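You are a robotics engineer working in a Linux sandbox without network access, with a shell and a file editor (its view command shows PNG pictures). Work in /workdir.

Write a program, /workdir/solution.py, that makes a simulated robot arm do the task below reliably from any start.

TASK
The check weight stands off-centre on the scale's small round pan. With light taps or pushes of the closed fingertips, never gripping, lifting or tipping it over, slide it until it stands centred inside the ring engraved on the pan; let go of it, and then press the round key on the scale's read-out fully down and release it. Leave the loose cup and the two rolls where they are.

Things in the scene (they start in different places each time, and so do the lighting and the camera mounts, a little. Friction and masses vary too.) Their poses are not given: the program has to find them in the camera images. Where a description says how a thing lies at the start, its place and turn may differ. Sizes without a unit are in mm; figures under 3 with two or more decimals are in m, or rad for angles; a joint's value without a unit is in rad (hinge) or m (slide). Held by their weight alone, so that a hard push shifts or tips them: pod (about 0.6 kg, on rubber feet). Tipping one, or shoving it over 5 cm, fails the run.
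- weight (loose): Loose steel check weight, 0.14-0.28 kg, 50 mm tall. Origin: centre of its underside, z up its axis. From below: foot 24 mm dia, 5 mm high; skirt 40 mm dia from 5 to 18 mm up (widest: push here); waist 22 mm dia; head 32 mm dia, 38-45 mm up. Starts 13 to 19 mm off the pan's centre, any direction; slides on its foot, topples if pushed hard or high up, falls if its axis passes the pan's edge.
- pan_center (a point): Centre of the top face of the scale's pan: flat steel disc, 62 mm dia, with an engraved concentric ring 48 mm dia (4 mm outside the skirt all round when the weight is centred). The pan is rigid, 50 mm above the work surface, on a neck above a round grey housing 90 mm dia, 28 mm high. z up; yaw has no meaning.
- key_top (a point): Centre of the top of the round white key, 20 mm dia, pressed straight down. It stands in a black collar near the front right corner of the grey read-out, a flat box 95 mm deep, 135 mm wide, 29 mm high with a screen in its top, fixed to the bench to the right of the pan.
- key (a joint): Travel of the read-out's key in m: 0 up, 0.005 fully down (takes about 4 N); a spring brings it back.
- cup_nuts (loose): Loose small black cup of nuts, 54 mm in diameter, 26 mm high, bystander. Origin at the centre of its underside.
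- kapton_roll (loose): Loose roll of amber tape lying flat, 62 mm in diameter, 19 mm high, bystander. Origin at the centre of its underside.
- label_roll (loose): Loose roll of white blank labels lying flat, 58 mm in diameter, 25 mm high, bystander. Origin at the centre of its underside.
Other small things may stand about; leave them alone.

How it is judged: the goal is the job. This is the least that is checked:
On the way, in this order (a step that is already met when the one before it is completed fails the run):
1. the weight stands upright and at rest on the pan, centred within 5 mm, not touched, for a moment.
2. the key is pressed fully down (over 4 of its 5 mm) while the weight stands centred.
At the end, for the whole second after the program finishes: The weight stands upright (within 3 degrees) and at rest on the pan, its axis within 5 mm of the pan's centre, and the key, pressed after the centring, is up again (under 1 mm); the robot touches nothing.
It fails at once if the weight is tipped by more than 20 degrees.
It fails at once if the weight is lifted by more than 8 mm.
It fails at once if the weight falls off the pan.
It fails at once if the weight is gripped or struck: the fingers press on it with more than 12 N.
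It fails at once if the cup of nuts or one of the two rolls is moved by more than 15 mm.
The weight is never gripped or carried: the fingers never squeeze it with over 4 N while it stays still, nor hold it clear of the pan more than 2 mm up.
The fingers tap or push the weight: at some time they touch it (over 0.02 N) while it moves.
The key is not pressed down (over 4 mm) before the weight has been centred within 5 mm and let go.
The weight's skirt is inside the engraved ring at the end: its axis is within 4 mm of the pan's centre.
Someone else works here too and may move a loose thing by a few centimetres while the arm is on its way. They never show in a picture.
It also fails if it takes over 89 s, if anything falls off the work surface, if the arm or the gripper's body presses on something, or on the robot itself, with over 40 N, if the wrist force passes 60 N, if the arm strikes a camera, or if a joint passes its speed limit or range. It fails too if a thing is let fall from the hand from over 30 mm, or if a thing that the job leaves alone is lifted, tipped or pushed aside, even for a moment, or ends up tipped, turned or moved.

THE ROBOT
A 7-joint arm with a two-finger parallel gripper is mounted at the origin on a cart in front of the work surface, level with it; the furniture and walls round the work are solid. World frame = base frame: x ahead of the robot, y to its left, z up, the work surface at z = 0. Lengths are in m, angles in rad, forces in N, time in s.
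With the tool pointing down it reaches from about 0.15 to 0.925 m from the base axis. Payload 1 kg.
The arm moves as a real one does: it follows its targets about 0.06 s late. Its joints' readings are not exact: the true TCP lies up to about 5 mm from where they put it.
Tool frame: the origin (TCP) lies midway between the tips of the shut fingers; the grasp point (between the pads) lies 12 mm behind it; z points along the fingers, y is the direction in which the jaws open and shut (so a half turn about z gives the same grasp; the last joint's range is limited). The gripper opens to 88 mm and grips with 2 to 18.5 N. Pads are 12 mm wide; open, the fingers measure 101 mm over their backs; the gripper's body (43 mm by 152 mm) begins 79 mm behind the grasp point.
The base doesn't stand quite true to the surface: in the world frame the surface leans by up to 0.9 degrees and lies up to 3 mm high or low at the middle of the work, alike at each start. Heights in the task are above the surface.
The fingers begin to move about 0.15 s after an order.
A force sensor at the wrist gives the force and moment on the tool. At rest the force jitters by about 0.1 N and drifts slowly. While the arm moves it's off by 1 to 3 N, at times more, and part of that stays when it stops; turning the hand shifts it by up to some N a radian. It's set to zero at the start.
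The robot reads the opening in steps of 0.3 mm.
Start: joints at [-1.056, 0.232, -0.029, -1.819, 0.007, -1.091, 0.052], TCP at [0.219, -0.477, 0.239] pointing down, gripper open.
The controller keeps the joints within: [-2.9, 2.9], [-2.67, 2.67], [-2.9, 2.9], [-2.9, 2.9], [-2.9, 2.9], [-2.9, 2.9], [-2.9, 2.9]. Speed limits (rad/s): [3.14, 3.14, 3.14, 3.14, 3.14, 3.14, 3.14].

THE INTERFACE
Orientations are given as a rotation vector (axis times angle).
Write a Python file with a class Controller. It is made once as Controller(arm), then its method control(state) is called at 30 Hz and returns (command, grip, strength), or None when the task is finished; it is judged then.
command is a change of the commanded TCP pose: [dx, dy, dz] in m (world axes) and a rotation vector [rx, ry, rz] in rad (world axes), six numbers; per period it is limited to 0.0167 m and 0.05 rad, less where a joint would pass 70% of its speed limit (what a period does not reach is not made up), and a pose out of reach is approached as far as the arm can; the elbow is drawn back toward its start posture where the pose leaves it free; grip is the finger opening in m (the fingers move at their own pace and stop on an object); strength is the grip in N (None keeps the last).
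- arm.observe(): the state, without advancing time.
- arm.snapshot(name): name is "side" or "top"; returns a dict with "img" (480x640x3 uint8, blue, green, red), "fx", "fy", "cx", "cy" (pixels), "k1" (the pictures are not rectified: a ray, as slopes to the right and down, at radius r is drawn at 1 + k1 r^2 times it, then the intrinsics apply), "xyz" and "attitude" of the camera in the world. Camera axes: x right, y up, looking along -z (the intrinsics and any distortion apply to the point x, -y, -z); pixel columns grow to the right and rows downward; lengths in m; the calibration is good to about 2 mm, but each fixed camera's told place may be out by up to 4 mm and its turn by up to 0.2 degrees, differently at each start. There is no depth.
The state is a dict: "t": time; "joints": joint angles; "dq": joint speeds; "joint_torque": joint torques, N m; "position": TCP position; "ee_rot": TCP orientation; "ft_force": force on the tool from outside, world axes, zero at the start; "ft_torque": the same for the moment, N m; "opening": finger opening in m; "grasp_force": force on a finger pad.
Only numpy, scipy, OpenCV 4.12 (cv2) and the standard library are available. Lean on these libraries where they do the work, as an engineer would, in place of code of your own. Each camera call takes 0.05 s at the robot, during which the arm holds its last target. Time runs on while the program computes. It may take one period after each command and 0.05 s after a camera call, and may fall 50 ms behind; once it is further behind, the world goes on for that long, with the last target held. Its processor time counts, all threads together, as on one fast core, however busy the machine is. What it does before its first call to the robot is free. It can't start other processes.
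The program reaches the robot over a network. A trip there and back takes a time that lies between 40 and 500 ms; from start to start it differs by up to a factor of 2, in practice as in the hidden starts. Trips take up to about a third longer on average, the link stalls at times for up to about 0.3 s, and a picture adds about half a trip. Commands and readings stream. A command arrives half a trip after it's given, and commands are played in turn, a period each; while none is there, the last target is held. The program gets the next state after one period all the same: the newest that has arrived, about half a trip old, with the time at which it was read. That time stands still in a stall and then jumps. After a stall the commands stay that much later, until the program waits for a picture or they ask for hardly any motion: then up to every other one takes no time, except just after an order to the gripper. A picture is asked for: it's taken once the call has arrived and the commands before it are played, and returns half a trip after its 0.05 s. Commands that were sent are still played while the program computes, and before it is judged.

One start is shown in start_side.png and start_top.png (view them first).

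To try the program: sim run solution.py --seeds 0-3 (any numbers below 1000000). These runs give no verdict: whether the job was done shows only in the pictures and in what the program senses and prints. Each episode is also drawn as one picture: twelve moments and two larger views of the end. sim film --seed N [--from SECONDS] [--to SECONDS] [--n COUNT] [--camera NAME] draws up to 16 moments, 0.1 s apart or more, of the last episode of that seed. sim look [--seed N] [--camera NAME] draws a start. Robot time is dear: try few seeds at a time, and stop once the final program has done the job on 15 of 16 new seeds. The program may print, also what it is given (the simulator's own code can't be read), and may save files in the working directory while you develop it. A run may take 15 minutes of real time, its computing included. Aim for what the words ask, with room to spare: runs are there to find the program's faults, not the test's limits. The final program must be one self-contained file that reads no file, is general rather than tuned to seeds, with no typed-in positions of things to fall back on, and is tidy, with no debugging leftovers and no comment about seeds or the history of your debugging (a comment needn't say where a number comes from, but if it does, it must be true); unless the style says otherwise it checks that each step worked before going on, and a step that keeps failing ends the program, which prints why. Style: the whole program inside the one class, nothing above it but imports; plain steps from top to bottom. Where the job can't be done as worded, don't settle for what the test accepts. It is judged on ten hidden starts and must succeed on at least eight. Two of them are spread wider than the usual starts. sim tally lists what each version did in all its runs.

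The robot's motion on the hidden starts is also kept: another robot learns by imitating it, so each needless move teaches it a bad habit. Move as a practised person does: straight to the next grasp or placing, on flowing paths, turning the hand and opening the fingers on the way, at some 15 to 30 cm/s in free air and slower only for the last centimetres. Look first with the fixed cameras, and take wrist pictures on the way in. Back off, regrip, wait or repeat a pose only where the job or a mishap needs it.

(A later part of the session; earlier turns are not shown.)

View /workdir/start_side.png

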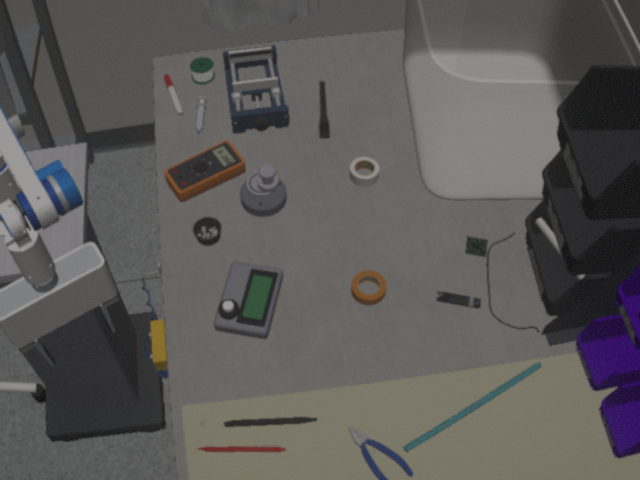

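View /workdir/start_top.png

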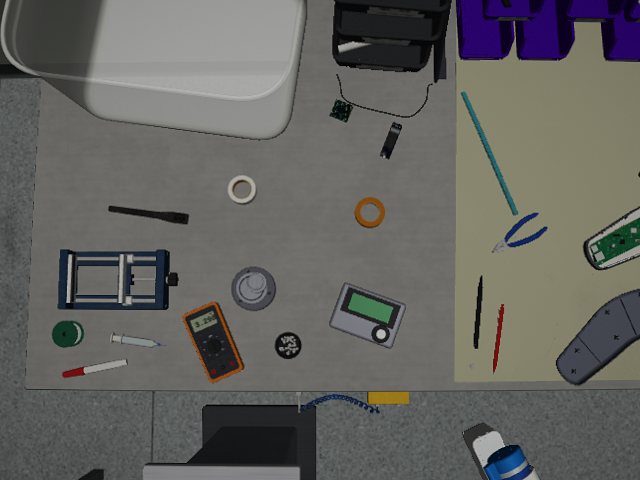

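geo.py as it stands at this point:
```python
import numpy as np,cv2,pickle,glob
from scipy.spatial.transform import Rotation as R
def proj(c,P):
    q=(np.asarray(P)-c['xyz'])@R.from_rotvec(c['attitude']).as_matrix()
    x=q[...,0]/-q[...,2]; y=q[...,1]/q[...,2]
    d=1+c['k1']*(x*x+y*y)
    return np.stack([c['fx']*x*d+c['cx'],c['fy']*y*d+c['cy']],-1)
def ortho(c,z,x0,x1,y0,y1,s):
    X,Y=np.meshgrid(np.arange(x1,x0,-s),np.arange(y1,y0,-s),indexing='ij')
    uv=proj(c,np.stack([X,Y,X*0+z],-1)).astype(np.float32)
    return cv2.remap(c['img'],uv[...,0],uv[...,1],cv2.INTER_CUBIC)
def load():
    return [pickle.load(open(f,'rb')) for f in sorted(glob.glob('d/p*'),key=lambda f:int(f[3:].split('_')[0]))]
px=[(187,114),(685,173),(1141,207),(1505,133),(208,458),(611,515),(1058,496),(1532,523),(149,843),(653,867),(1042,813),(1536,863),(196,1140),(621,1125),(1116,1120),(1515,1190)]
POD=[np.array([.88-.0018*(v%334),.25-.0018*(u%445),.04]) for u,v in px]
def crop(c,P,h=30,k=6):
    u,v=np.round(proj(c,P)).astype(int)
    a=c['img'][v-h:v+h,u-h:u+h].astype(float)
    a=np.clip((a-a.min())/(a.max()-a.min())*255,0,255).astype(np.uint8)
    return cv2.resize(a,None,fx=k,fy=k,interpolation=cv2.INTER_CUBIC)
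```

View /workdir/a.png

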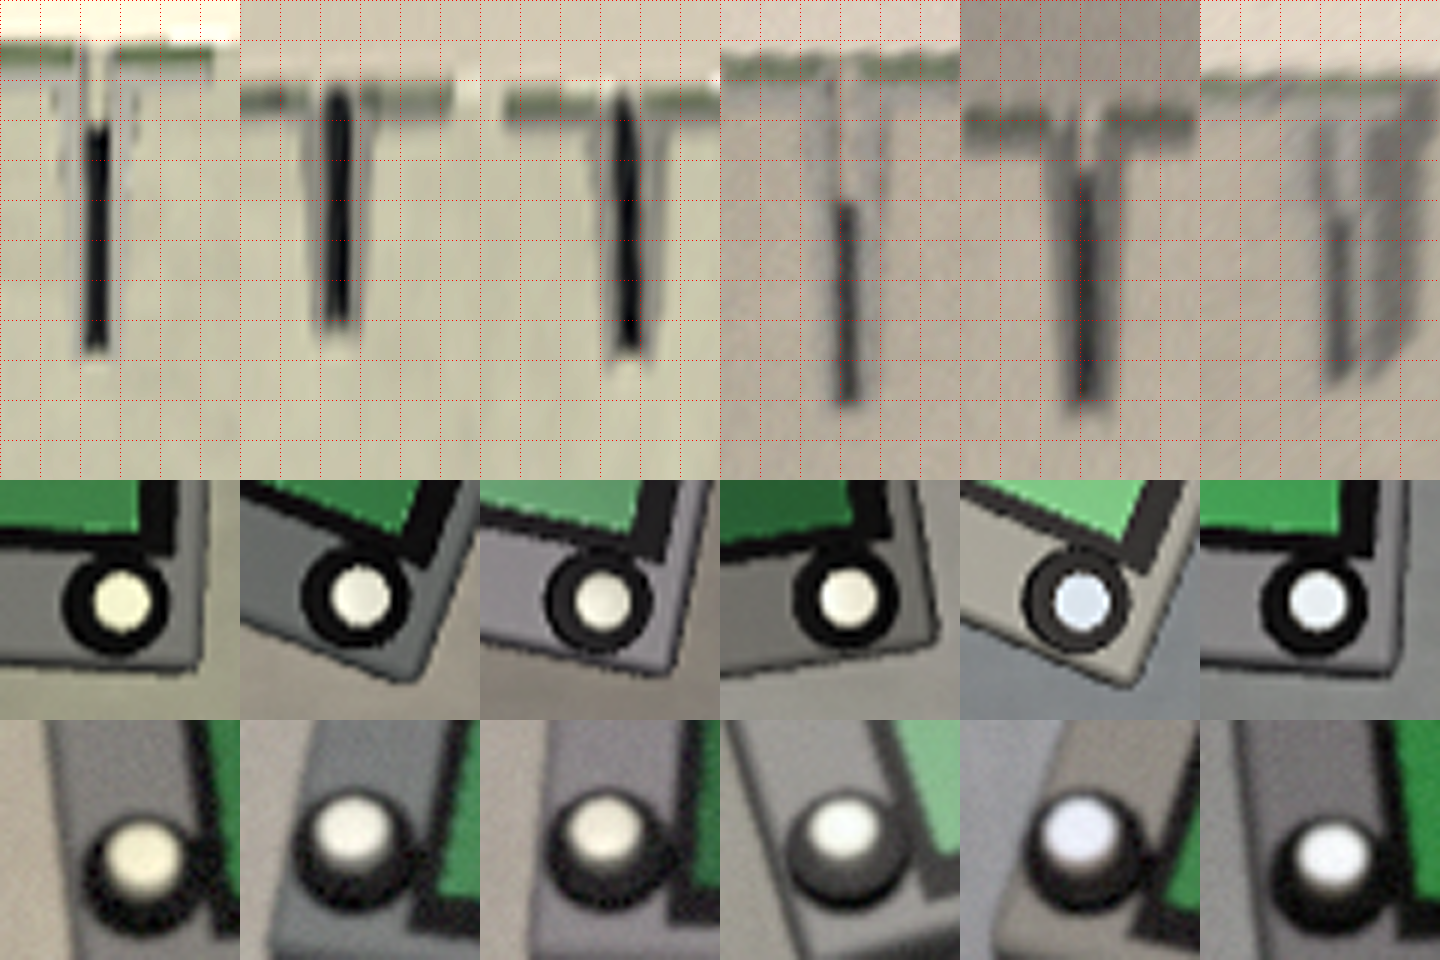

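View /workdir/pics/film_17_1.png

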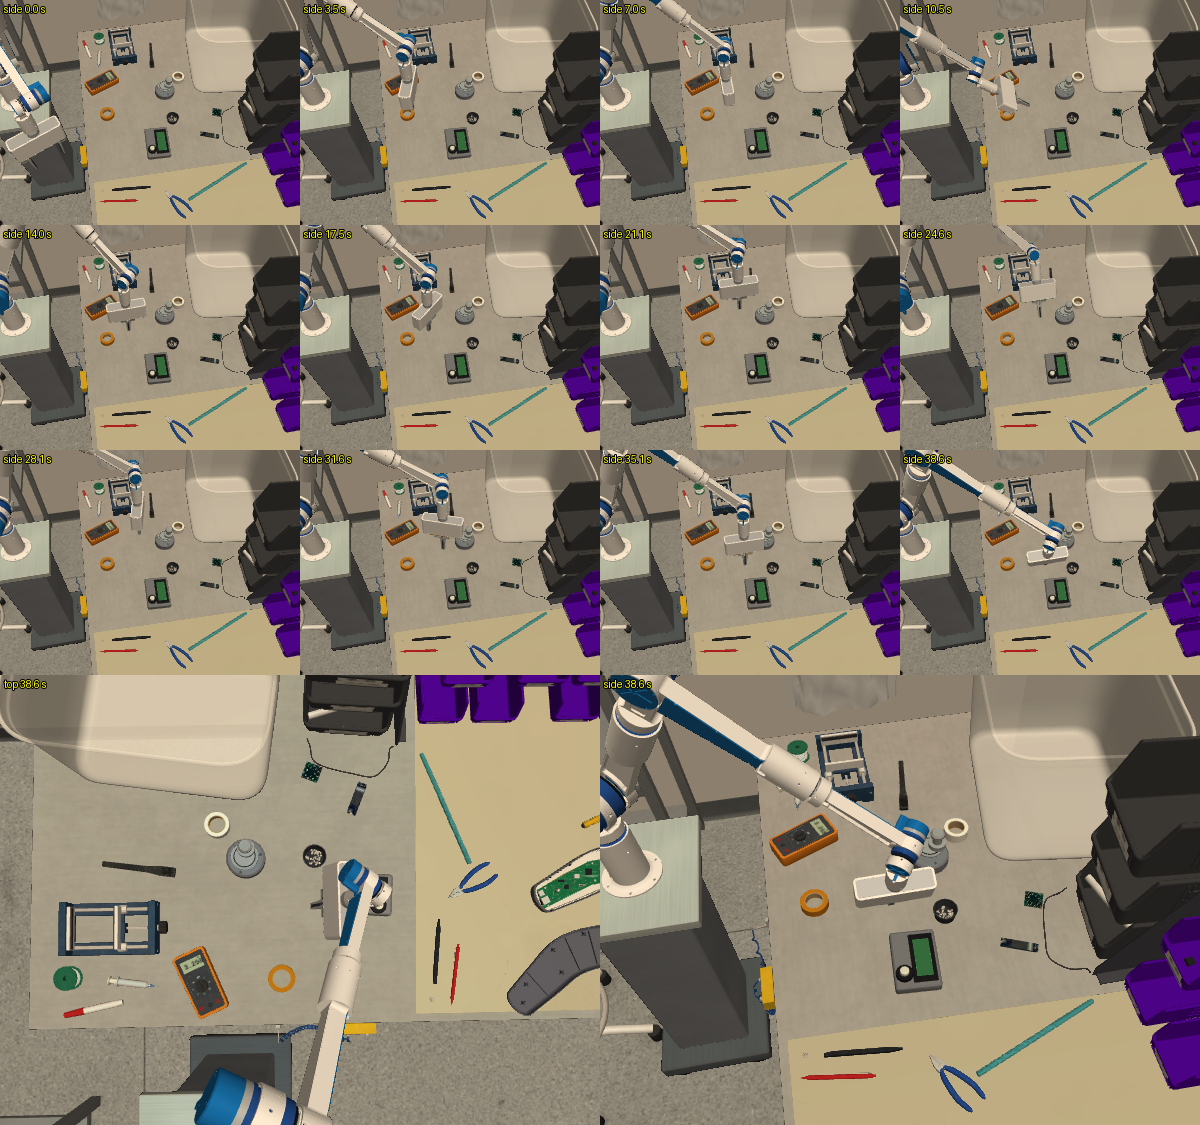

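```bash
cd /workdir; cat > vis.py <<'E'
from geo import *
from scipy.optimize import least_squares
from scipy.special import expit
import time
cv2.setNumThreads(1)
def rays(c,uv):
    K=np.array([[c['fx'],0,c['cx']],[0,c['fy'],c['cy']],[0,0,1]])
    n=cv2.undistortPointsIter(np.asarray(uv,float).reshape(-1,1,2),K,np.array([c['k1'],0,0,0]),None,None,(1,20,0))[:,0]
    d=np.c_[n[:,0],-n[:,1],-np.ones(len(n))]@R.from_rotvec(c['attitude']).as_matrix().T
    B=d[:,:2]/d[:,2:]
    return c['xyz'][:2]-c['xyz'][2]*B,B
def plan(c,z,x0,x1,y0,y1,s):
    G=np.stack(np.meshgrid(np.arange(x0,x1,s),np.arange(y0,y1,s),[z],indexing='ij'),-1)[:,:,0]
    uv=proj(c,G).astype(np.float32)
    return G,cv2.remap(c['img'],uv,None,cv2.INTER_LINEAR,borderMode=cv2.BORDER_REPLICATE).astype(np.float32)
def findpod(c):
    s=.0015
    G,im=plan(c,.04,.33,.85,-.42,.25,s)
    g=cv2.GaussianBlur(im.mean(2),(0,0),.7)
    gx,gy=cv2.Sobel(g,-1,1,0,scale=1/8),cv2.Sobel(g,-1,0,1,scale=1/8)
    e=gx*gx+gy*gy+1.5**2
    c2,s2=(gx*gx-gy*gy)/e,2*gx*gy/e
    v,u=np.mgrid[-36:37,-36:37]*s; r=np.hypot(u,v); a=np.arctan2(v,u)
    sc=[]
    for r0,w in((.024,.003),(.031,.002),(.044,.002)):
        k=np.exp(-.5*((r-r0)/w)**2);k/=k.sum()
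        m=cv2.filter2D(c2,-1,k*np.cos(2*a))+cv2.filter2D(s2,-1,k*np.sin(2*a))
        sc.append(cv2.dilate(m,np.ones((3,3))))
    S=np.min(sc,0); i=np.unravel_index(S.argmax(),S.shape)
    S2=S.copy(); cv2.circle(S2,(int(i[1]),int(i[0])),15,0,-1)
    return G[i],S[i],S2.max()
# z0,z1,r,shaded
def model(q):
    pod=[(2,q['hz'],45,1),(28,28,q['hr'],0),(47,50,31,0),(50,50,q['pr'],0),(50,50,24+q['rw'],0),(50,50,24-q['rw'],0)]
    w=[(55,68,20,1),(68+q['sz'],68+q['sz'],q['sr'],0),(50+q['wz'],88,11,1),(88,95,16,1),(95,q['cz'],q['cr'],1),(100,100,q['tr'],0)]
    return np.array(pod+w,float)
Q=dict(hz=24,hr=42,pr=30.5,rw=.6,sz=1,sr=19,wz=23,cz=97,cr=15,tr=13,st=.75,ss=1.)
class View:
    def __init__(s,c,P,name):
        u,v=np.round(proj(c,[P[0],P[1],.055])).astype(int)
        V,U=np.mgrid[v-42:v+42,u-36:u+36]
        A,B=rays(c,np.c_[U.ravel(),V.ravel()])
        im=c['img'].astype(np.float32)
        im=cv2.GaussianBlur(im,(0,0),.8 if name=='top' else .5)
        s.A=(A*1000).astype(np.float32)@np.array([1,1j],np.complex64); s.B=B.astype(np.float32)@np.array([1,1j],np.complex64); s.I=im[V.ravel(),U.ravel()]
        s.name=name; s.U=U; s.sel=np.ones(len(A),bool)
    def cover(s,x,q,sel):
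        M=model(q).astype(np.float32)
        c=np.where(np.arange(len(M))<6,x[0]+1j*x[1],x[2]+1j*x[3]).astype(np.complex64)[:,None]
        d=s.A[sel]-c;B=s.B[sel]
        t=np.clip(-(d/B).real,M[:,:1],M[:,1:2])
        v=d+t*B
        return M,v,M[:,2:3]-abs(v)
    def res(s,x,q,full=False):
        M,v,dist=s.cover(x,q,s.sel)
        al=expit(dist/np.float32(q['st'] if s.name=='top' else q['ss']))
        cm=np.maximum.accumulate(al[::-1],0)[::-1]
        vis=cm-np.vstack([cm[1:],0*cm[:1]])
        sh=M[:,3]>0
        n=vis[sh]*v[sh]/M[sh,2:3]
        steel=vis[[3,5,7,11]].sum(0)
        X=np.vstack([1-cm[:1],steel,vis[[0,1,2,4,6,8,9,10]],n.real,n.imag]).astype(float)
        I=s.I[s.sel]
        H=X@X.T
        pen=np.zeros(len(X))+1e-3; pen[10:]=q.get('pen',.3)
        co=np.linalg.solve(H+np.diag(pen),X@I)
        r=X.T@co-I
        return (r,X.T@co) if full else r.ravel()
def fit(vw,x0,q):
    vw.sel=vw.cover(x0,q,slice(None))[2].max(0)>-3
    o=least_squares(lambda d:vw.res(x0+d-1,q),np.ones(4),diff_step=.05,loss='soft_l1',f_scale=4,xtol=1e-2,max_nfev=15)
    return x0+o.x-1,o
E
cat > t1.py <<'E'
from vis import *
D=load(); out=[];ims=[]
for d,p in zip(D,POD):
    t=time.time();P,s1,s2=findpod(d['top0']);t1=time.time()-t
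    vt=View(d['top0'],P,'top')
    c=P[:2]*1000
    vt.sel=vt.cover(np.r_[c,c],Q,slice(None))[2].max(0)>-3
    cand=[np.r_[c,c+r*np.array([np.cos(a),np.sin(a)])] for r in(16,) for a in np.arange(0,6.28,.3)]
    e=[(vt.res(x,Q)**2).mean() for x in cand]
    x,o=fit(vt,cand[np.argmin(e)],Q); x,o=fit(vt,x,Q)
    t2=time.time()-t
    vs=View(d['side0'],P,'side')
    vs.sel=vs.cover(x,Q,slice(None))[2].max(0)>-8
    cand=[x+[a,b,a,b] for a in range(-12,13,4) for b in range(-12,13,4)]
    e=[(vs.res(x,Q)**2).mean() for x in cand]
    y,o2=fit(vs,cand[np.argmin(e)],Q); y,o2=fit(vs,y,Q)
    print(np.round([s1,s2,t1,t2],2),(P-p)[:2].round(3),'pan',x[:2].round(1),(y-x)[:2].round(1),'off',(x[2:]-x[:2]).round(1),np.hypot(*(x[2:]-x[:2])).round(1),(y[2:]-y[:2]-x[2:]+x[:2]).round(2),o.fun.std().round(2),o2.fun.std().round(2))
    out.append((x,y))
pickle.dump(out,open('fits.pkl','wb'))
E
OMP_NUM_THREADS=1 python3 t1.py
```

```text
[0.44 0.32 0.07 0.13] [ 0.006 -0.   ] pan [678.9 -85. ] [ 4.6 -9. ] off [16.3 -5.6] 17.2 [ 0.22 -1.11] 4.69 5.16
[0.6  0.33 0.07 0.15] [ 0.004 -0.001] pan [ 570.2 -181.5] [-5.4  0.3] off [14.7 -2. ] 14.8 [ 0.1  -1.37] 7.53 4.67
[0.63 0.3  0.06 0.12] [-0.002 -0.002] pan [ 508.7 -201.8] [ 1.8 -0.5] off [-14.6  -9.5] 17.4 [-0.03 -0.8 ] 6.87 4.7
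[0.44 0.29 0.06 0.11] [0.003 0.002] pan [643.9 -53.3] [-1.5  4. ] off [13.7  6. ] 14.9 [ 0.09 -0.5 ] 5.85 4.99
[0.5  0.3  0.06 0.12] [0.005 0.003] pan [ 660.3 -122.7] [-1.2  0.5] off [-4.2 16.7] 17.2 [-0.47 -0.96] 3.86 5.57
[0.48 0.31 0.06 0.12] [0.002 0.005] pan [555.9 -45.1] [ 1.1 -7.2] off [12.9  7.7] 15.0 [ 0.18 -1.06] 4.24 5.59
[0.47 0.31 0.07 0.11] [0.001 0.003] pan [590.3 -49.3] [-0.6  3.4] off [ 5.6 15.5] 16.5 [ 0.2  -1.57] 4.06 5.63
[0.62 0.3  0.06 0.12] [0.    0.004] pan [ 540.2 -102.3] [5.3 4.7] off [-8.3  9.8] 12.9 [ 0.05 -0.69] 3.77 5.07
[0.48 0.33 0.07 0.12] [0.001 0.003] pan [566.6 -14.5] [-2.4  4.9] off [ 7.3 13.4] 15.3 [ 0.01 -0.34] 5.05 3.7
[0.63 0.29 0.06 0.1 ] [0.    0.001] pan [ 523.  -121.6] [-8.  -0.1] off [ -0.4 -15.5] 15.5 [ 0.01 -1.52] 4.27 5.01
[0.67 0.29 0.06 0.11] [0.004 0.003] pan [621.8 -20.1] [ 1.7 -0.2] off [  4.4 -13.6] 14.3 [-0.16 -1.41] 4.7 4.54
[0.49 0.32 0.06 0.11] [0.001 0.001] pan [ 530.  -109.8] [6.5 3.3] off [18.  -0.7] 18.0 [ 0.14 -0.83] 6.06 3.86
[0.45 0.32 0.06 0.11] [0.001 0.001] pan [ 634.7 -100.8] [-9.3 -3. ] off [ 2.4 17.3] 17.5 [ 0.04 -0.95] 4.31 5.05
[0.46 0.3  0.06 0.1 ] [0.003 0.002] pan [662.1 -64.8] [-2.1 -1.6] off [ 5.4 15.4] 16.3 [-0.23 -0.77] 4.51 5.77
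[0.5  0.35 0.06 0.12] [ 0.007 -0.001] pan [ 671.7 -154.9] [ 0.3 -9. ] off [-11.4   4.2] 12.2 [21.2   5.82] 9.06 6.8
[0.52 0.33 0.06 0.11] [0.001 0.004] pan [542.8 -71.5] [-0.5 -1.5] off [14.   6.5] 15.4 [ 0.19 -1.49] 3.85 5.49
```

```bash
cd /workdir; cat > t2.py <<'E'
from vis import *
D=load(); F=pickle.load(open('fits.pkl','rb'))
F[14]=(np.array([673,-155,685,-165.]),np.array([673,-164,685,-174.]))
VW=[[View(d[n+'0'],f[k][:2]/1000,n) for k,n in enumerate(('top','side'))] for d,f in zip(D,F)]
F=[list(f) for f in F]
q=dict(Q); keys=list(q)
for it in range(6):
    for vw,f in zip(VW,F):
        for k in range(2): f[k]=fit(vw[k],f[k],q)[0]
    df=np.array([f[1][2:]-f[1][:2]-f[0][2:]+f[0][:2] for f in F]); print(df.mean(0).round(2),df.std(0).round(2))
    def r(p): 
        qq=dict(zip(keys,p)); return np.concatenate([vw[k].res(f[k],qq) for vw,f in zip(VW,F) for k in range(2)])
    p0=np.array([q[k] for k in keys],float)
    o=least_squares(lambda d:r(p0+d-1),np.ones(len(p0)),diff_step=.02,loss='soft_l1',f_scale=4,max_nfev=5)
    q=dict(zip(keys,(p0+o.x-1).round(2).tolist())); print(q,o.fun.std())
pickle.dump(F,open('fits2.pkl','wb'))
rows=[]
for vw,f in zip(VW,F):
    t=[]
    for k in range(2):
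        v=vw[k]; r_,m=v.res(f[k],q,True); a=v.I.copy(); a[v.sel]=m; e=a*0+100; e[v.sel]+=r_*3
        t+=[z.reshape(84,72,3)[8:76,4:68] for z in(v.I*1.5,a*1.5,e)]
    rows.append(np.hstack(t))
cv2.imwrite('a.png',cv2.resize(np.vstack([rows[i] for i in(0,1,2,5,9,14)]).clip(0,255).astype(np.uint8),None,fx=4,fy=4,interpolation=cv2.INTER_CUBIC))
E
OMP_NUM_THREADS=1 python3 t2.py
```

View /workdir/a.png

```text
[-0.   -1.04] [0.19 0.36]
{'hz': 22.94, 'hr': 42.25, 'pr': 30.7, 'rw': 1.5, 'sz': 1.1, 'sr': 19.51, 'wz': 19.82, 'cz': 97.96, 'cr': 14.06, 'tr': 11.64, 'st': 1.14, 'ss': 1.22} 4.435348449897952
[ 0.04 -0.63] [0.33 0.31]
{'hz': 23.09, 'hr': 42.28, 'pr': 30.71, 'rw': 1.46, 'sz': 0.63, 'sr': 19.62, 'wz': 19.23, 'cz': 97.44, 'cr': 14.38, 'tr': 11.59, 'st': 1.15, 'ss': 1.22} 4.392158700670208
[ 0.05 -0.3 ] [0.33 0.31]
{'hz': 23.09, 'hr': 42.29, 'pr': 30.72, 'rw': 1.44, 'sz': 0.25, 'sr': 19.66, 'wz': 18.78, 'cz': 97.24, 'cr': 14.58, 'tr': 11.63, 'st': 1.16, 'ss': 1.22} 4.368952893534607
[ 0.04 -0.06] [0.34 0.3 ]
{'hz': 23.08, 'hr': 42.3, 'pr': 30.72, 'rw': 1.44, 'sz': -0.02, 'sr': 19.68, 'wz': 18.48, 'cz': 97.15, 'cr': 14.69, 'tr': 11.65, 'st': 1.16, 'ss': 1.22} 4.35808545301723
[0.05 0.1 ] [0.34 0.31]
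{'hz': 23.08, 'hr': 42.3, 'pr': 30.72, 'rw': 1.43, 'sz': -0.2, 'sr': 19.69, 'wz': 18.27, 'cz': 97.09, 'cr': 14.76, 'tr': 11.66, 'st': 1.16, 'ss': 1.22} 4.353594308967846
[0.04 0.21] [0.34 0.31]
{'hz': 23.08, 'hr': 42.31, 'pr': 30.72, 'rw': 1.42, 'sz': -0.33, 'sr': 19.7, 'wz': 18.14, 'cz': 97.06, 'cr': 14.8, 'tr': 11.66, 'st': 1.16, 'ss': 1.22} 4.3511730447053285
```

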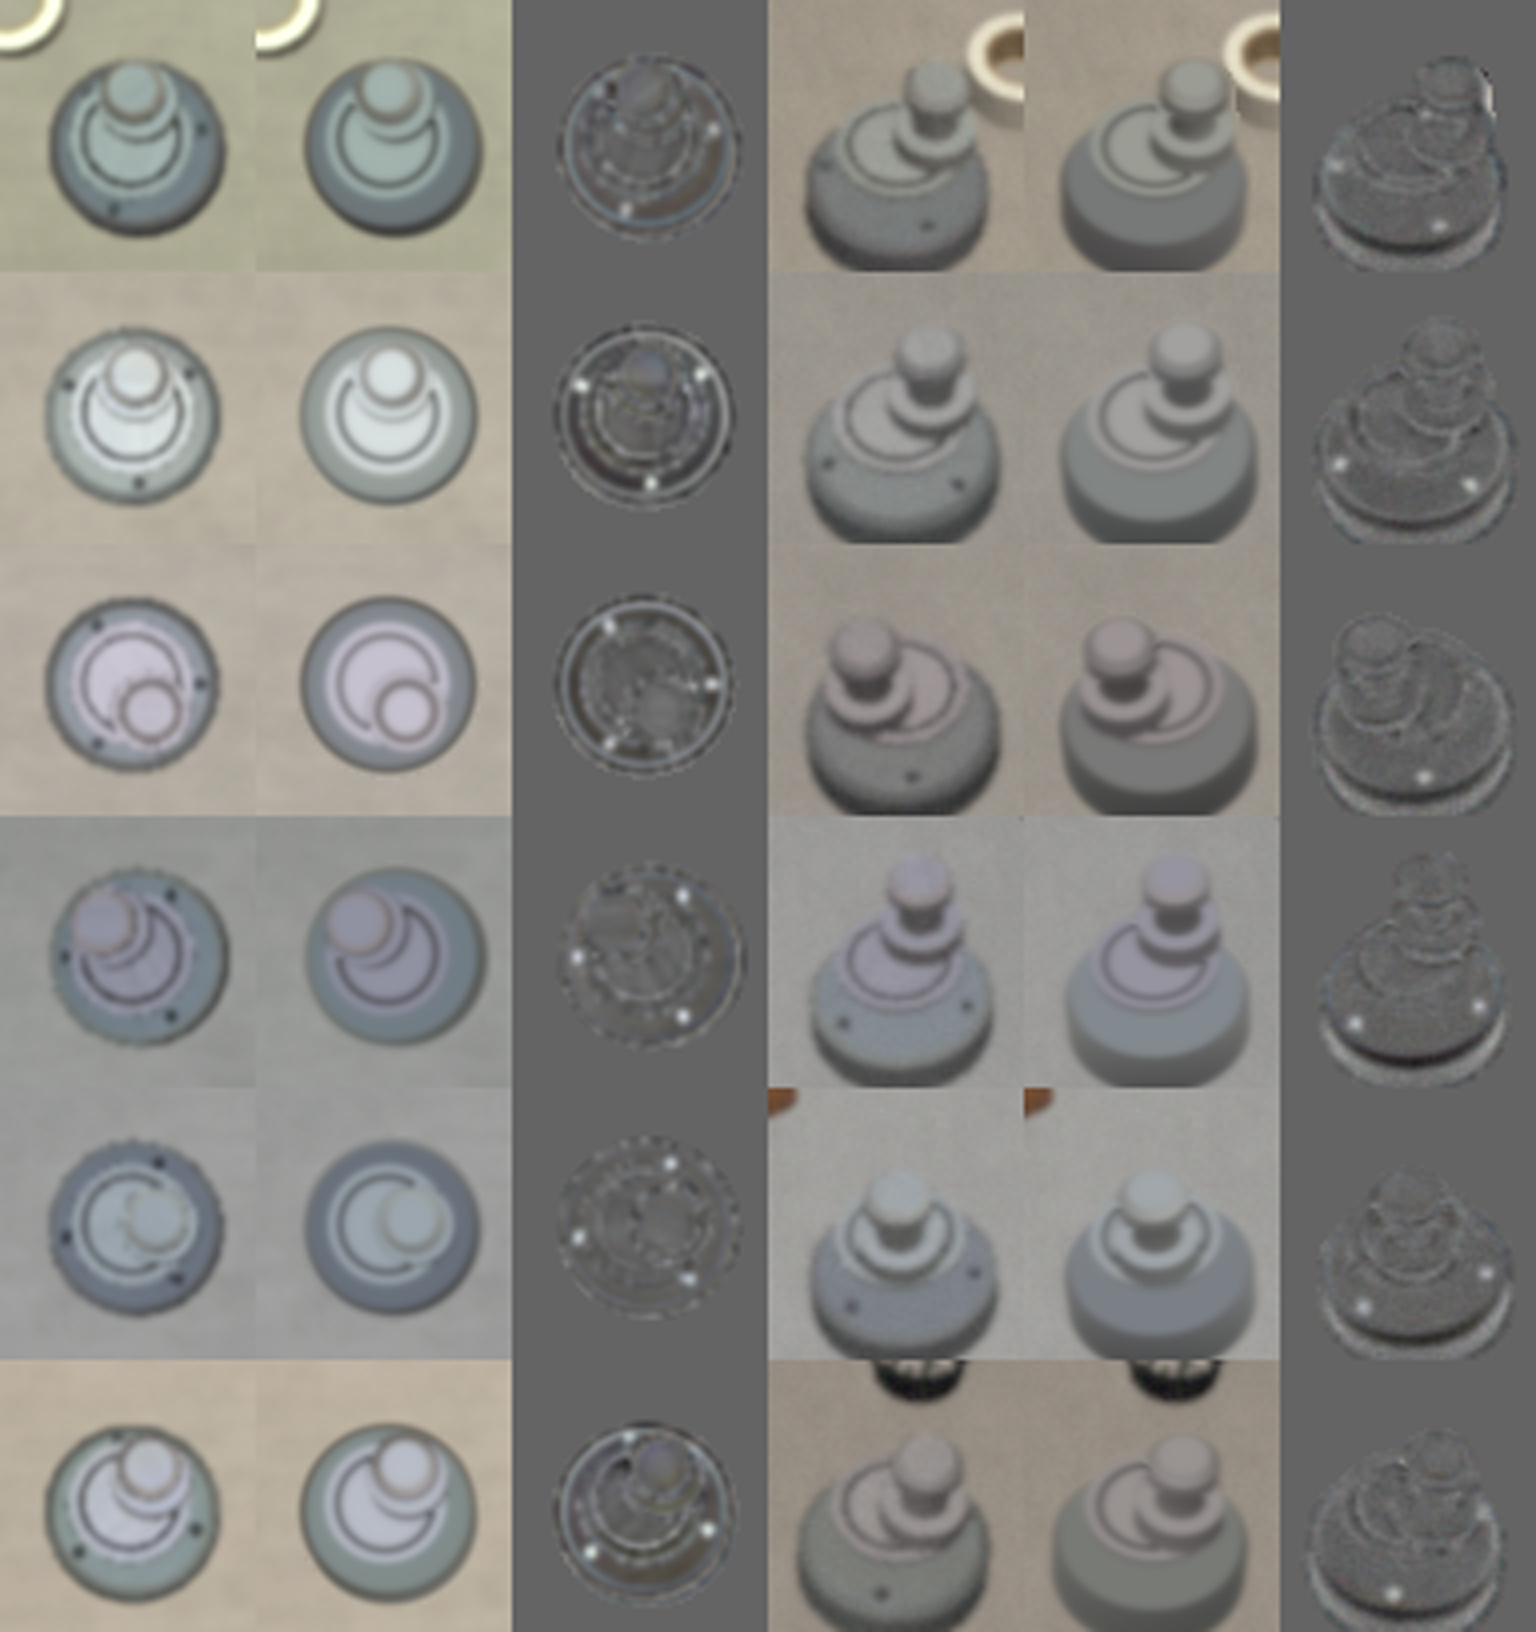

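```bash
cd /workdir; cat > solution.py <<'E'
import cv2
import numpy as np
from scipy.optimize import least_squares
from scipy.spatial.transform import Rotation
from scipy.special import expit


class Controller:
    """Slides the check weight to the middle of the scale's pan, then presses the read-out's key.

    Neither the cameras nor the arm are true to the few millimetres needed, so the weight and the
    fingertips are both measured against the pan, by fitting drawn models to the pictures.
    Places are given as the top camera sees them; a pose is (x, y, z, yaw, lean) of the fingertips.
    """

    PERIOD = 1 / 30
    FAST, DESCENT, PUSH, PRESS = 0.28, 0.16, 0.035, 0.02  # m/s
    TURN = 1.25                                           # rad/s

    PAN_Z, KEY_Z = 0.050, 0.042
    CLEAR_Z = PAN_Z + 0.072      # fingertips pass over the weight
    PUSH_Z = PAN_Z + 0.008       # fingertips meet the lower part of the skirt
    REACH = 0.020 + 0.006        # weight's axis to the TCP while they touch
    CENTRED = 0.0028
    KEY_TRAVEL = 0.005

    # Leaning like this, the hand shows its black pads to both cameras.
    SHOW_YAW, SHOW_LEAN = np.radians(-65), np.radians(30)

    # The scale and the weight as stacked cylinders, in drawing order.
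    # Columns: bottom, top and radius in mm, part of the weight, flat steel face, shaded side.
    LAYERS = np.array([
        (2, 17, 45, 0, 0, 1),       # housing
        (17, 24, 44, 0, 0, 1),      # its shoulder
        (28, 28, 41, 0, 0, 0),      # its top
        (47, 50, 31, 0, 0, 0),      # pan's rim
        (50, 50, 30.7, 0, 1, 0),    # pan outside the ring
        (50, 50, 25.4, 0, 0, 0),    # engraved ring
        (50, 50, 22.6, 0, 1, 0),    # pan inside the ring
        (55, 68, 20, 1, 0, 1),      # skirt
        (68, 68, 19.7, 1, 1, 0),    # its top
        (68.5, 88, 11, 1, 0, 1),    # waist
        (88, 95, 16, 1, 0, 1),      # head
        (95, 97.2, 14.7, 1, 0, 1),  # its chamfer
        (100, 100, 11.7, 1, 1, 0),  # its top
    ], np.float32)

    # The shut hand as tapered blocks in the tool frame, in drawing order. Each is given by its
    # two ends, an end by (z, least x, greatest x, half width in y) in mm.
    BLOCKS = np.array([
        [(-91, -8, 8, 27), (-80, -8, 8, 27)],         # finger carriages
        [(-80, -8, 6, 10.5), (0, -6, 6, 5.5)],        # fingers
        [(-80, 6, 6, 10.5), (0, 6, 6, 5.5)],          # their near side
        [(-55, 6, 6, 2.7), (0, 6, 6, 2.7)],           # pads
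        [(-160, -22, 22, 76), (-91, -22, 22, 76)],    # body
    ]) / 1000

    def __init__(self, arm):
        cv2.setNumThreads(1)
        self.arm = arm
        self.state = None
        self.pose = None            # last commanded pose, in the arm's own readings
        self.bias = np.zeros(5)     # fingertips as seen, less fingertips as the arm reads them
        self.steps = self.job()

    def control(self, state):
        self.state = state
        try:
            return next(self.steps, None)
        except RuntimeError as reason:
            print("Stopped:", reason)
            return None

    # ---------------------------------------------------------------- the job

    def job(self):
        # 1. Find the scale and the key while the arm is out of the way.
        self.pose = self.read_pose()
        empty = self.look()
        pan = self.find_pan(empty["top"], (0.60, -0.08), 0.32)
        key = self.find_key(empty["top"], pan)

        for _ in range(4):
            # 2. Stop short of the scale; measure the weight and the fingertips against the pan.
            pan, offset = yield from self.approach(pan, empty)

            # 3. Push the weight to the centre and go on to the key.
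            yield from self.push(pan, offset, key)

            # 4. Check the weight before pressing.
            top = self.arm.snapshot("top")
            (pan,), (offset,) = self.measure_scale([top], self.find_pan(top, pan, 0.11))
            print(f"Weight left {1000 * np.linalg.norm(offset):.1f} mm off centre.")
            if np.linalg.norm(offset) < self.CENTRED:
                break
            yield from self.move((self.above(self.here()[:2], self.CLEAR_Z), self.FAST))
        else:
            raise RuntimeError("the weight is still off centre after four pushes")

        # 5. Press the key and let go.
        yield from self.press(key)
        print("Done: weight centred and key pressed.")

    def approach(self, pan, empty):
        """Shows the fingertips beside the scale. Returns the pan's centre and the weight's offset."""
        for spot in ((-0.09, 0.0), (-0.11, 0.04), (-0.12, -0.04)):
            show = np.r_[pan + spot, self.CLEAR_Z, self.SHOW_YAW, self.SHOW_LEAN]
            yield from self.move((show, self.FAST))
            yield from self.hold(3)
            shots = self.look()
            self.state = self.arm.observe()
            self.pose = self.read_pose()
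            try:
                pan = self.find_pan(shots["top"], pan, 0.11)
                pans, offsets = self.measure_scale([shots["top"], shots["side"]], pan)
                if np.linalg.norm(offsets[0] - offsets[1]) > 0.003:
                    raise RuntimeError("the cameras disagree about the weight")
                shots["side"]["xyz"] = shots["side"]["xyz"] + np.r_[pans[0] - pans[1], 0]
                self.bias[:3] = self.measure_fingertips(shots, empty) - self.state["position"]
                return pans[0], offsets.mean(0)
            except RuntimeError as reason:
                print("Looking again:", reason)
        raise RuntimeError("no clear view of the weight and the fingertips")

    def push(self, pan, offset, key):
        """One stroke with the flat side of the shut fingers, ending just above the key."""
        distance = np.linalg.norm(offset)
        out = offset / distance
        yaw = self.pose[3] + (np.arctan2(out[1], out[0]) - self.pose[3] + np.pi / 2) % np.pi - np.pi / 2
        start = distance + self.REACH + 0.012

        def along(radius, z):
            return np.r_[pan + radius * out, z, yaw, 0]

        yield from self.move((along(start + 0.006, self.CLEAR_Z), self.FAST),
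                             (along(start, self.PUSH_Z + 0.010), self.DESCENT),
                             (along(start - 0.003, self.PUSH_Z), 2 * self.PUSH),
                             (along(self.REACH, self.PUSH_Z), self.PUSH))
        yield from self.move((along(self.REACH + 0.009, self.PUSH_Z + 0.004), 2 * self.PUSH),
                             (along(self.REACH + 0.016, self.CLEAR_Z), self.DESCENT),
                             (np.r_[0.2 * pan + 0.8 * key, self.CLEAR_Z - 0.02, yaw, 0], self.FAST),
                             (np.r_[key, self.KEY_Z + 0.025, yaw, 0], self.FAST),
                             (np.r_[key, self.KEY_Z + 0.012, yaw, 0], self.DESCENT / 2))

    def press(self, key):
        yield from self.hold(10)
        f0 = self.state["ft_force"][2]
        while self.state["ft_force"][2] - f0 < 14 and self.here()[2] > 0.02:
            yield self.command(self.pose - (0, 0, 0.004 * self.PERIOD, 0, 0))
        yield from self.hold(20)
        yield from self.move((self.above(key, self.KEY_Z + 0.04), self.DESCENT))

    # ---------------------------------------------------------------- motion

    @staticmethod
    def attitude(pose):
        return Rotation.from_euler("ZYX", (pose[3], -pose[4], np.pi))

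    def read_pose(self):
        yaw, pitch, _ = Rotation.from_rotvec(self.state["ee_rot"]).as_euler("ZYX")
        return np.r_[self.state["position"], yaw, -pitch]

    def here(self):
        return self.pose + self.bias

    def above(self, xy, z):
        return np.r_[xy, z, self.pose[3], 0]

    def command(self, pose):
        turn = self.attitude(pose) * self.attitude(self.pose).inv()
        change = np.r_[pose[:3] - self.pose[:3], turn.as_rotvec()]
        self.pose = pose
        return change, 0.0, None

    def hold(self, periods):
        for _ in range(periods):
            yield self.command(self.pose)

    def move(self, *legs):
        """Follows (pose, speed) legs without stopping between them; starts, corners and end are eased."""
        poses, times = [self.pose], [0.0]
        for pose, speed in legs:
            change = pose - self.bias - poses[-1]
            poses.append(poses[-1] + change)
            times.append(times[-1] + max(np.linalg.norm(change[:3]) / speed,
                                         np.linalg.norm(change[3:]) / self.TURN, 1e-3))
        ease = np.hanning(11)[1:-1]
        ticks = self.PERIOD * np.arange(2 - len(ease), times[-1] / self.PERIOD + len(ease))
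        path = [np.convolve(np.interp(ticks, times, axis), ease / ease.sum(), "valid")
                for axis in np.transpose(poses)]
        for pose in np.transpose(path):
            yield self.command(pose)

    # ---------------------------------------------------------------- camera geometry

    def look(self):
        return {name: self.arm.snapshot(name) for name in ("side", "top")}

    @staticmethod
    def project(shot, points):
        local = (points - shot["xyz"]) @ Rotation.from_rotvec(shot["attitude"]).as_matrix()
        slopes = local[..., :2] / local[..., 2:] * (-1, 1)
        slopes *= 1 + shot["k1"] * (slopes ** 2).sum(-1, keepdims=True)
        return slopes * (shot["fx"], shot["fy"]) + (shot["cx"], shot["cy"])

    @staticmethod
    def rays(shot, pixels):
        """The pixels' rays as xy = foot + z * slope."""
        matrix = np.array([(shot["fx"], 0, shot["cx"]), (0, shot["fy"], shot["cy"]), (0, 0, 1)])
        flat = cv2.undistortPoints(pixels[:, None].astype(float), matrix, np.r_[shot["k1"], 0, 0, 0])[:, 0]
        ahead = Rotation.from_rotvec(shot["attitude"]).apply(np.c_[flat * (1, -1), -np.ones(len(flat))])
        slope = ahead[:, :2] / ahead[:, 2:]
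        return shot["xyz"][:2] - shot["xyz"][2] * slope, slope

    def plan_view(self, shot, centre, half, z, cell):
        """A square of the level plane at height z: its points' xy and their grey values."""
        span = np.arange(-half, half, cell)
        points = np.stack(np.meshgrid(centre[0] + span, centre[1] + span, z), -1)[:, :, 0]
        grey = shot["img"].mean(2, dtype=np.float32)
        return points[..., :2], cv2.remap(grey, self.project(shot, points).astype(np.float32), None,
                                          cv2.INTER_LINEAR, borderMode=cv2.BORDER_REPLICATE)

    def patch(self, shot, point, half):
        """The pixels round a point's image and their slightly smoothed colours."""
        pixels = np.mgrid[-half:half + 1, -half:half + 1].reshape(2, -1).T + self.project(shot, point).round()
        u, v = np.clip(pixels, 0, (639, 479)).astype(int).T
        return pixels, cv2.GaussianBlur(shot["img"].astype(np.float32), (0, 0), 0.7)[v, u]

    # ---------------------------------------------------------------- finding things

    def find_pan(self, top, centre, half):
        """Rough centre of the pan: where edges run round the ring, the rim and the housing alike."""
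        cell = 0.0015
        points, grey = self.plan_view(top, centre, half, 0.04, cell)
        grey = cv2.GaussianBlur(grey, (0, 0), 0.7)
        slope = (cv2.Sobel(grey, -1, 1, 0) + 1j * cv2.Sobel(grey, -1, 0, 1)) / 8
        edge = slope ** 2 / (abs(slope) ** 2 + 2)
        v, u = np.mgrid[-36:37, -36:37] * cell
        scores = []
        for radius, width in ((0.024, 0.003), (0.031, 0.002), (0.044, 0.002)):
            band = np.exp(-0.5 * ((np.hypot(u, v) - radius) / width) ** 2)
            band = band / band.sum() * np.exp(2j * np.arctan2(v, u))
            score = cv2.filter2D(edge.real, -1, band.real) + cv2.filter2D(edge.imag, -1, band.imag)
            scores.append(cv2.dilate(score, np.ones((3, 3))))
        score = np.min(scores, 0)
        if score.max() < 0.3:
            raise RuntimeError("the scale is not in view")
        return points.reshape(-1, 2)[score.argmax()]

    def find_key(self, top, pan):
        """Centre of the key: an all-bright disc in an all-dark collar, to the right of the pan."""
        cell = 0.0015
        points, grey = self.plan_view(top, pan - (0, 0.28), 0.28, self.KEY_Z, cell)
        radius = np.hypot(*np.mgrid[-11:12, -11:12]) * cell
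        disc = cv2.erode(grey, np.uint8(radius < 0.0065))
        collar = cv2.dilate(grey, np.uint8(abs(radius - 0.014) < 0.001))
        best = np.unravel_index((disc - collar).argmax(), grey.shape)
        if disc[best] < 1.5 * collar[best] + 10:
            raise RuntimeError("the key is not in view")
        near = np.linalg.norm(points - points[best], axis=2) < 0.014
        return points[near & (grey > (disc[best] + collar[best]) / 2)].mean(0)

    # ---------------------------------------------------------------- fitting drawn models

    @staticmethod
    def visible(cover):
        """Each layer's share of each pixel when later layers hide earlier ones; background first."""
        hidden = np.maximum.accumulate(cover[::-1])[::-1]
        return -np.diff(hidden, axis=0, prepend=np.float32(1), append=np.float32(0))

    @staticmethod
    def misfit(shares, colours, damping):
        """What is left of the colours once each share is painted in its best-fitting colour."""
        shares = shares.astype(float)
        paint = np.linalg.solve(shares @ shares.T + damping * np.eye(len(shares)), shares @ colours)
        return (shares.T @ paint - colours).ravel()

    @staticmethod
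    def refine(misfit, guess, step):
        """Robust least squares from a guess; step is the size of the numerical differences."""
        fit = least_squares(lambda x: misfit(guess + 20 * step * (x - 1)), np.ones(len(guess)),
                            diff_step=0.05, loss="soft_l1", f_scale=4, xtol=0.01, max_nfev=15)
        return guess + 20 * step * (fit.x - 1), fit.fun

    @staticmethod
    def grid(radius, step):
        count = int(radius / step)
        points = np.mgrid[-count:count + 1, -count:count + 1].reshape(2, -1).T * step
        return points[np.hypot(*points.T) <= radius]

    def scale_layers(self, foot, slope, place):
        """Where rays pass closest to each layer's axis, and how far inside the layer that is.

        place is the pan's xy and the weight's offset. Lengths are in mm, xy as complex numbers.
        """
        low, high, radius, on_weight = self.LAYERS.T[:4, :, None]
        start = foot - complex(*place[:2]) - on_weight * complex(*place[2:])
        closest = start + slope * np.clip(-(start / slope).real, low, high)
        return closest / radius, radius - abs(closest)

    def scale_misfit(self, view, place):
        foot, slope, colours = view
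        across, depth = self.scale_layers(foot, slope, place)
        shares = self.visible(expit(depth / 1.2))
        steel, shaded = self.LAYERS.T[4:] > 0
        shading = 0.1 * shares[1:][shaded] * across[shaded]
        return self.misfit(np.vstack([shares[0], shares[1:][steel].sum(0), shares[1:][~steel],
                                      shading.real, shading.imag]), colours, 0.003)

    def measure_scale(self, shots, rough):
        """The pan's centre and the weight's offset from it, as each of the pictures shows them."""
        def crop(view, place, first_layer, margin):
            keep = self.scale_layers(*view[:2], place)[1][first_layer:].max(0) > -margin
            return [part[keep] for part in view]

        def cost(view, place):
            return np.abs(self.scale_misfit(view, place)).mean()

        views, pans = [], []
        for shot in shots:
            pixels, colours = self.patch(shot, np.r_[rough, self.PAN_Z], 46)
            foot, slope = self.rays(shot, pixels)
            view = [np.complex64(1000 * foot @ (1, 1j)), np.complex64(slope @ (1, 1j)), colours]
            # The pan first, with the weight drawn out of sight.
            sparse = [part[::3] for part in crop(view, np.r_[1000 * rough, 0, 0], 0, 10)]
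            pan = min(1000 * rough + self.grid(16, 3), key=lambda p: cost(sparse, np.r_[p, 999, 0]))
            pans.append(self.refine(lambda p: self.scale_misfit(sparse, np.r_[p, 999, 0]), pan, 0.05)[0])
            views.append(view)

        near = [crop(view, np.r_[pan, 0, 0], 3, 8) for view, pan in zip(views, pans)]
        offset = min(self.grid(26, 3.5),
                     key=lambda o: sum(cost(view, np.r_[pan, o]) for view, pan in zip(near, pans)))

        places = []
        for view, pan in zip(views, pans):
            place = np.r_[pan, offset]
            for _ in range(2):
                close = crop(view, place, 3, 4)
                place, left = self.refine(lambda p: self.scale_misfit(close, p), place, 0.05)
            self.q = getattr(self, "q", []) + [round(left.std() / close[2].std(0).mean(), 2)]
            if left.std() > 0.6 * close[2].std(0).mean():
                raise RuntimeError("the pan and the weight do not look as they should")
            places.append(place / 1000)
        return np.hsplit(np.array(places), 2)

    def measure_fingertips(self, shots, empty):
        """The true TCP, triangulated from the hand's image over the earlier, empty scene."""
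        position, attitude = self.state["position"], Rotation.from_rotvec(self.state["ee_rot"])
        seen = {}
        for name, shot in shots.items():
            pixels, colours = self.patch(shot, position, 24)
            behind = self.patch({**shot, "img": empty[name]["img"]}, position, 24)[1]

            # Each block's outline, as the pixels' distances inside each of its edges.
            outlines = []
            for block in self.BLOCKS:
                corners = [(x, y, z) for z, x0, x1, half in block for x in (x0, x1) for y in (-half, half)]
                hull = cv2.convexHull(np.float32(self.project(shot, position + attitude.apply(corners))))[:, 0]
                normals = (np.roll(hull, -1, 0) - hull)[:, ::-1] * (-1, 1)
                normals /= np.linalg.norm(normals, axis=1, keepdims=True)
                outlines.append((normals, normals @ pixels.T - (normals * hull).sum(1, keepdims=True)))

            def misfit(shift, keep):
                depth = np.array([(inside[:, keep] - (normals @ shift)[:, None]).min(0)
                                  for normals, inside in outlines])
                shares = self.visible(expit(depth / 0.6))
                return self.misfit(shares[1:], colours[keep] - shares[0][:, None] * behind[keep], 0.003)

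            tip = self.project(shot, position)
            shift = min(self.grid(10, 1.5), key=lambda s: np.abs(misfit(s, slice(None, None, 2))).mean())
            keep = np.linalg.norm(pixels - tip - shift, axis=1) < 10
            shift, left = self.refine(lambda s: misfit(s, keep), shift, 0.03)
            self.q = getattr(self, "q", []) + [round(left.std() / (colours - behind)[keep].std(), 2)]
            seen[name] = tip + shift

        tip, left = self.refine(lambda p: np.concatenate([self.project(shots[name], p) - seen[name]
                                                          for name in shots]), position, 0.0001)
        self.q += [round(np.linalg.norm(left), 2)]
        if np.linalg.norm(left) > 1.0 or np.linalg.norm(tip - position) > 0.02:
            raise RuntimeError("the cameras disagree about the fingertips")
        return tip
E
cat > t3.py <<'E'
from geo import *
import time
from solution import Controller
np.set_printoptions(precision=2,suppress=True,linewidth=200)
C=Controller(None); D=load(); df=[]
for d in D:
    C.q=[];t=time.process_time()
    p=C.find_pan(d['top0'],(.6,-.08),.32); k=C.find_key(d['top0'],p); t1=time.process_time()
    P,O=C.measure_scale([d['top0'],d['side0']],p); t2=time.process_time()
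    P1,O1=C.measure_scale([d['top1']],p)
    df.append((O[1]-O[0])*1e3)
    print(P[0]*1e3,k*1e3,(P[1]-P[0])*1e3,O[0]*1e3,df[-1],(O1[0]-O[0])*1e3,np.array(C.q),round(t1-t,2),round(t2-t1,2))
print(np.mean(df,0),np.std(df,0))
S,L=pickle.load(open('g/a.pkl','rb'))
for i in(3,4,10):
    C.state=S[i]['st'];C.q=[];t=time.process_time()
    try: print((C.measure_fingertips({n:S[i][n] for n in('top','side')},S[0])-C.state['position'])*1e3)
    except RuntimeError as e: print(e)
    print(C.q,time.process_time()-t)
E
OMP_NUM_THREADS=1 python3 t3.py
```

```text
[679.1 -85.1] [ 563.73 -385.32] [ 4.68 -8.77] [16.23 -4.86] [ 0.1  -0.68] [-0.01  0.01] [0.26 0.3  0.26] 0.11 0.32
[ 570.45 -181.82] [ 480.81 -374.96] [-5.19  0.32] [14.28 -2.13] [0.12 0.15] [0.01 0.  ] [0.32 0.16 0.32] 0.09 0.31
[ 508.92 -201.85] [ 469.38 -377.69] [ 1.82 -0.55] [-14.57  -9.61] [-0.11  0.57] [ 0.   -0.01] [0.32 0.15 0.32] 0.09 0.31
[644.21 -53.86] [ 470.56 -342.95] [-1.47  4.49] [13.76  6.84] [-0.06 -0.13] [ 0.01 -0.  ] [0.32 0.14 0.32] 0.09 0.29
[ 660.72 -122.56] [ 410.94 -393.42] [-1.37  0.58] [-4.11 16.45] [-0.54  0.47] [ 0.   -0.01] [0.27 0.17 0.27] 0.09 0.3
[556.35 -44.88] [ 611.44 -346.57] [ 0.95 -6.95] [12.43  8.02] [ 0.51 -0.35] [-0.01  0.03] [0.43 0.15 0.42] 0.09 0.29
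[590.69 -49.12] [ 420.05 -322.15] [-0.69  3.52] [ 5.59 15.63] [ 0.07 -0.17] [ 0.02 -0.01] [0.39 0.17 0.4 ] 0.09 0.29
[ 540.3  -102.41] [ 509.43 -406.14] [5.44 5.03] [-8.21 10.21] [-0.11  0.06] [-0.01 -0.02] [0.29 0.16 0.29] 0.09 0.29
[566.86 -14.51] [ 410.12 -364.06] [-2.36  5.37] [ 7.13 13.76] [-0.03  0.29] [-0.01  0.01] [0.31 0.19 0.31] 0.09 0.28
[ 523.19 -121.84] [ 423.21 -297.41] [-7.96  0.17] [ -1.08 -15.1 ] [ 0.51 -0.29] [-0.  0.] [0.32 0.14 0.32] 0.09 0.3
[622.17 -20.38] [ 382.72 -387.08] [1.69 0.14] [  4.27 -12.99] [-0.15 -0.34] [-0.01 -0.  ] [0.24 0.17 0.24] 0.09 0.28
[ 530.11 -110.06] [ 602.2 -377.2] [6.54 3.74] [17.63 -0.25] [ 0.24 -0.35] [0.01 0.  ] [0.26 0.16 0.26] 0.09 0.3
[ 635.04 -100.57] [ 576.83 -353.89] [-9.26 -2.69] [ 2.52 17.32] [-0.22 -0.01] [ 0.   -0.02] [0.29 0.18 0.28] 0.09 0.29
[662.35 -64.63] [ 485.41 -377.36] [-2.14 -1.16] [ 5.5  15.48] [-0.16  0.02] [-0.02  0.01] [0.31 0.2  0.31] 0.09 0.29
[ 672.54 -155.03] [ 397.09 -288.  ] [ 0.1  -8.55] [  9.7  -11.78] [-0.5  -0.58] [-0.01  0.  ] [0.28 0.19 0.28] 0.09 0.3
[543.16 -71.39] [ 442.25 -347.  ] [-0.45 -1.17] [13.85  6.66] [-0.05 -0.63] [-0.01 -0.05] [0.24 0.17 0.24] 0.09 0.3
[-0.02 -0.12] [0.28 0.36]
the cameras disagree about the fingertips
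[np.float64(0.24), np.float64(0.13), np.float64(2.34)] 0.06989783400000071
the cameras disagree about the fingertips
[np.float64(0.06), np.float64(0.18), np.float64(2.6)] 0.06823772199999922
the cameras disagree about the fingertips
[np.float64(0.12), np.float64(0.09), np.float64(1.8)] 0.0706447249999993
```

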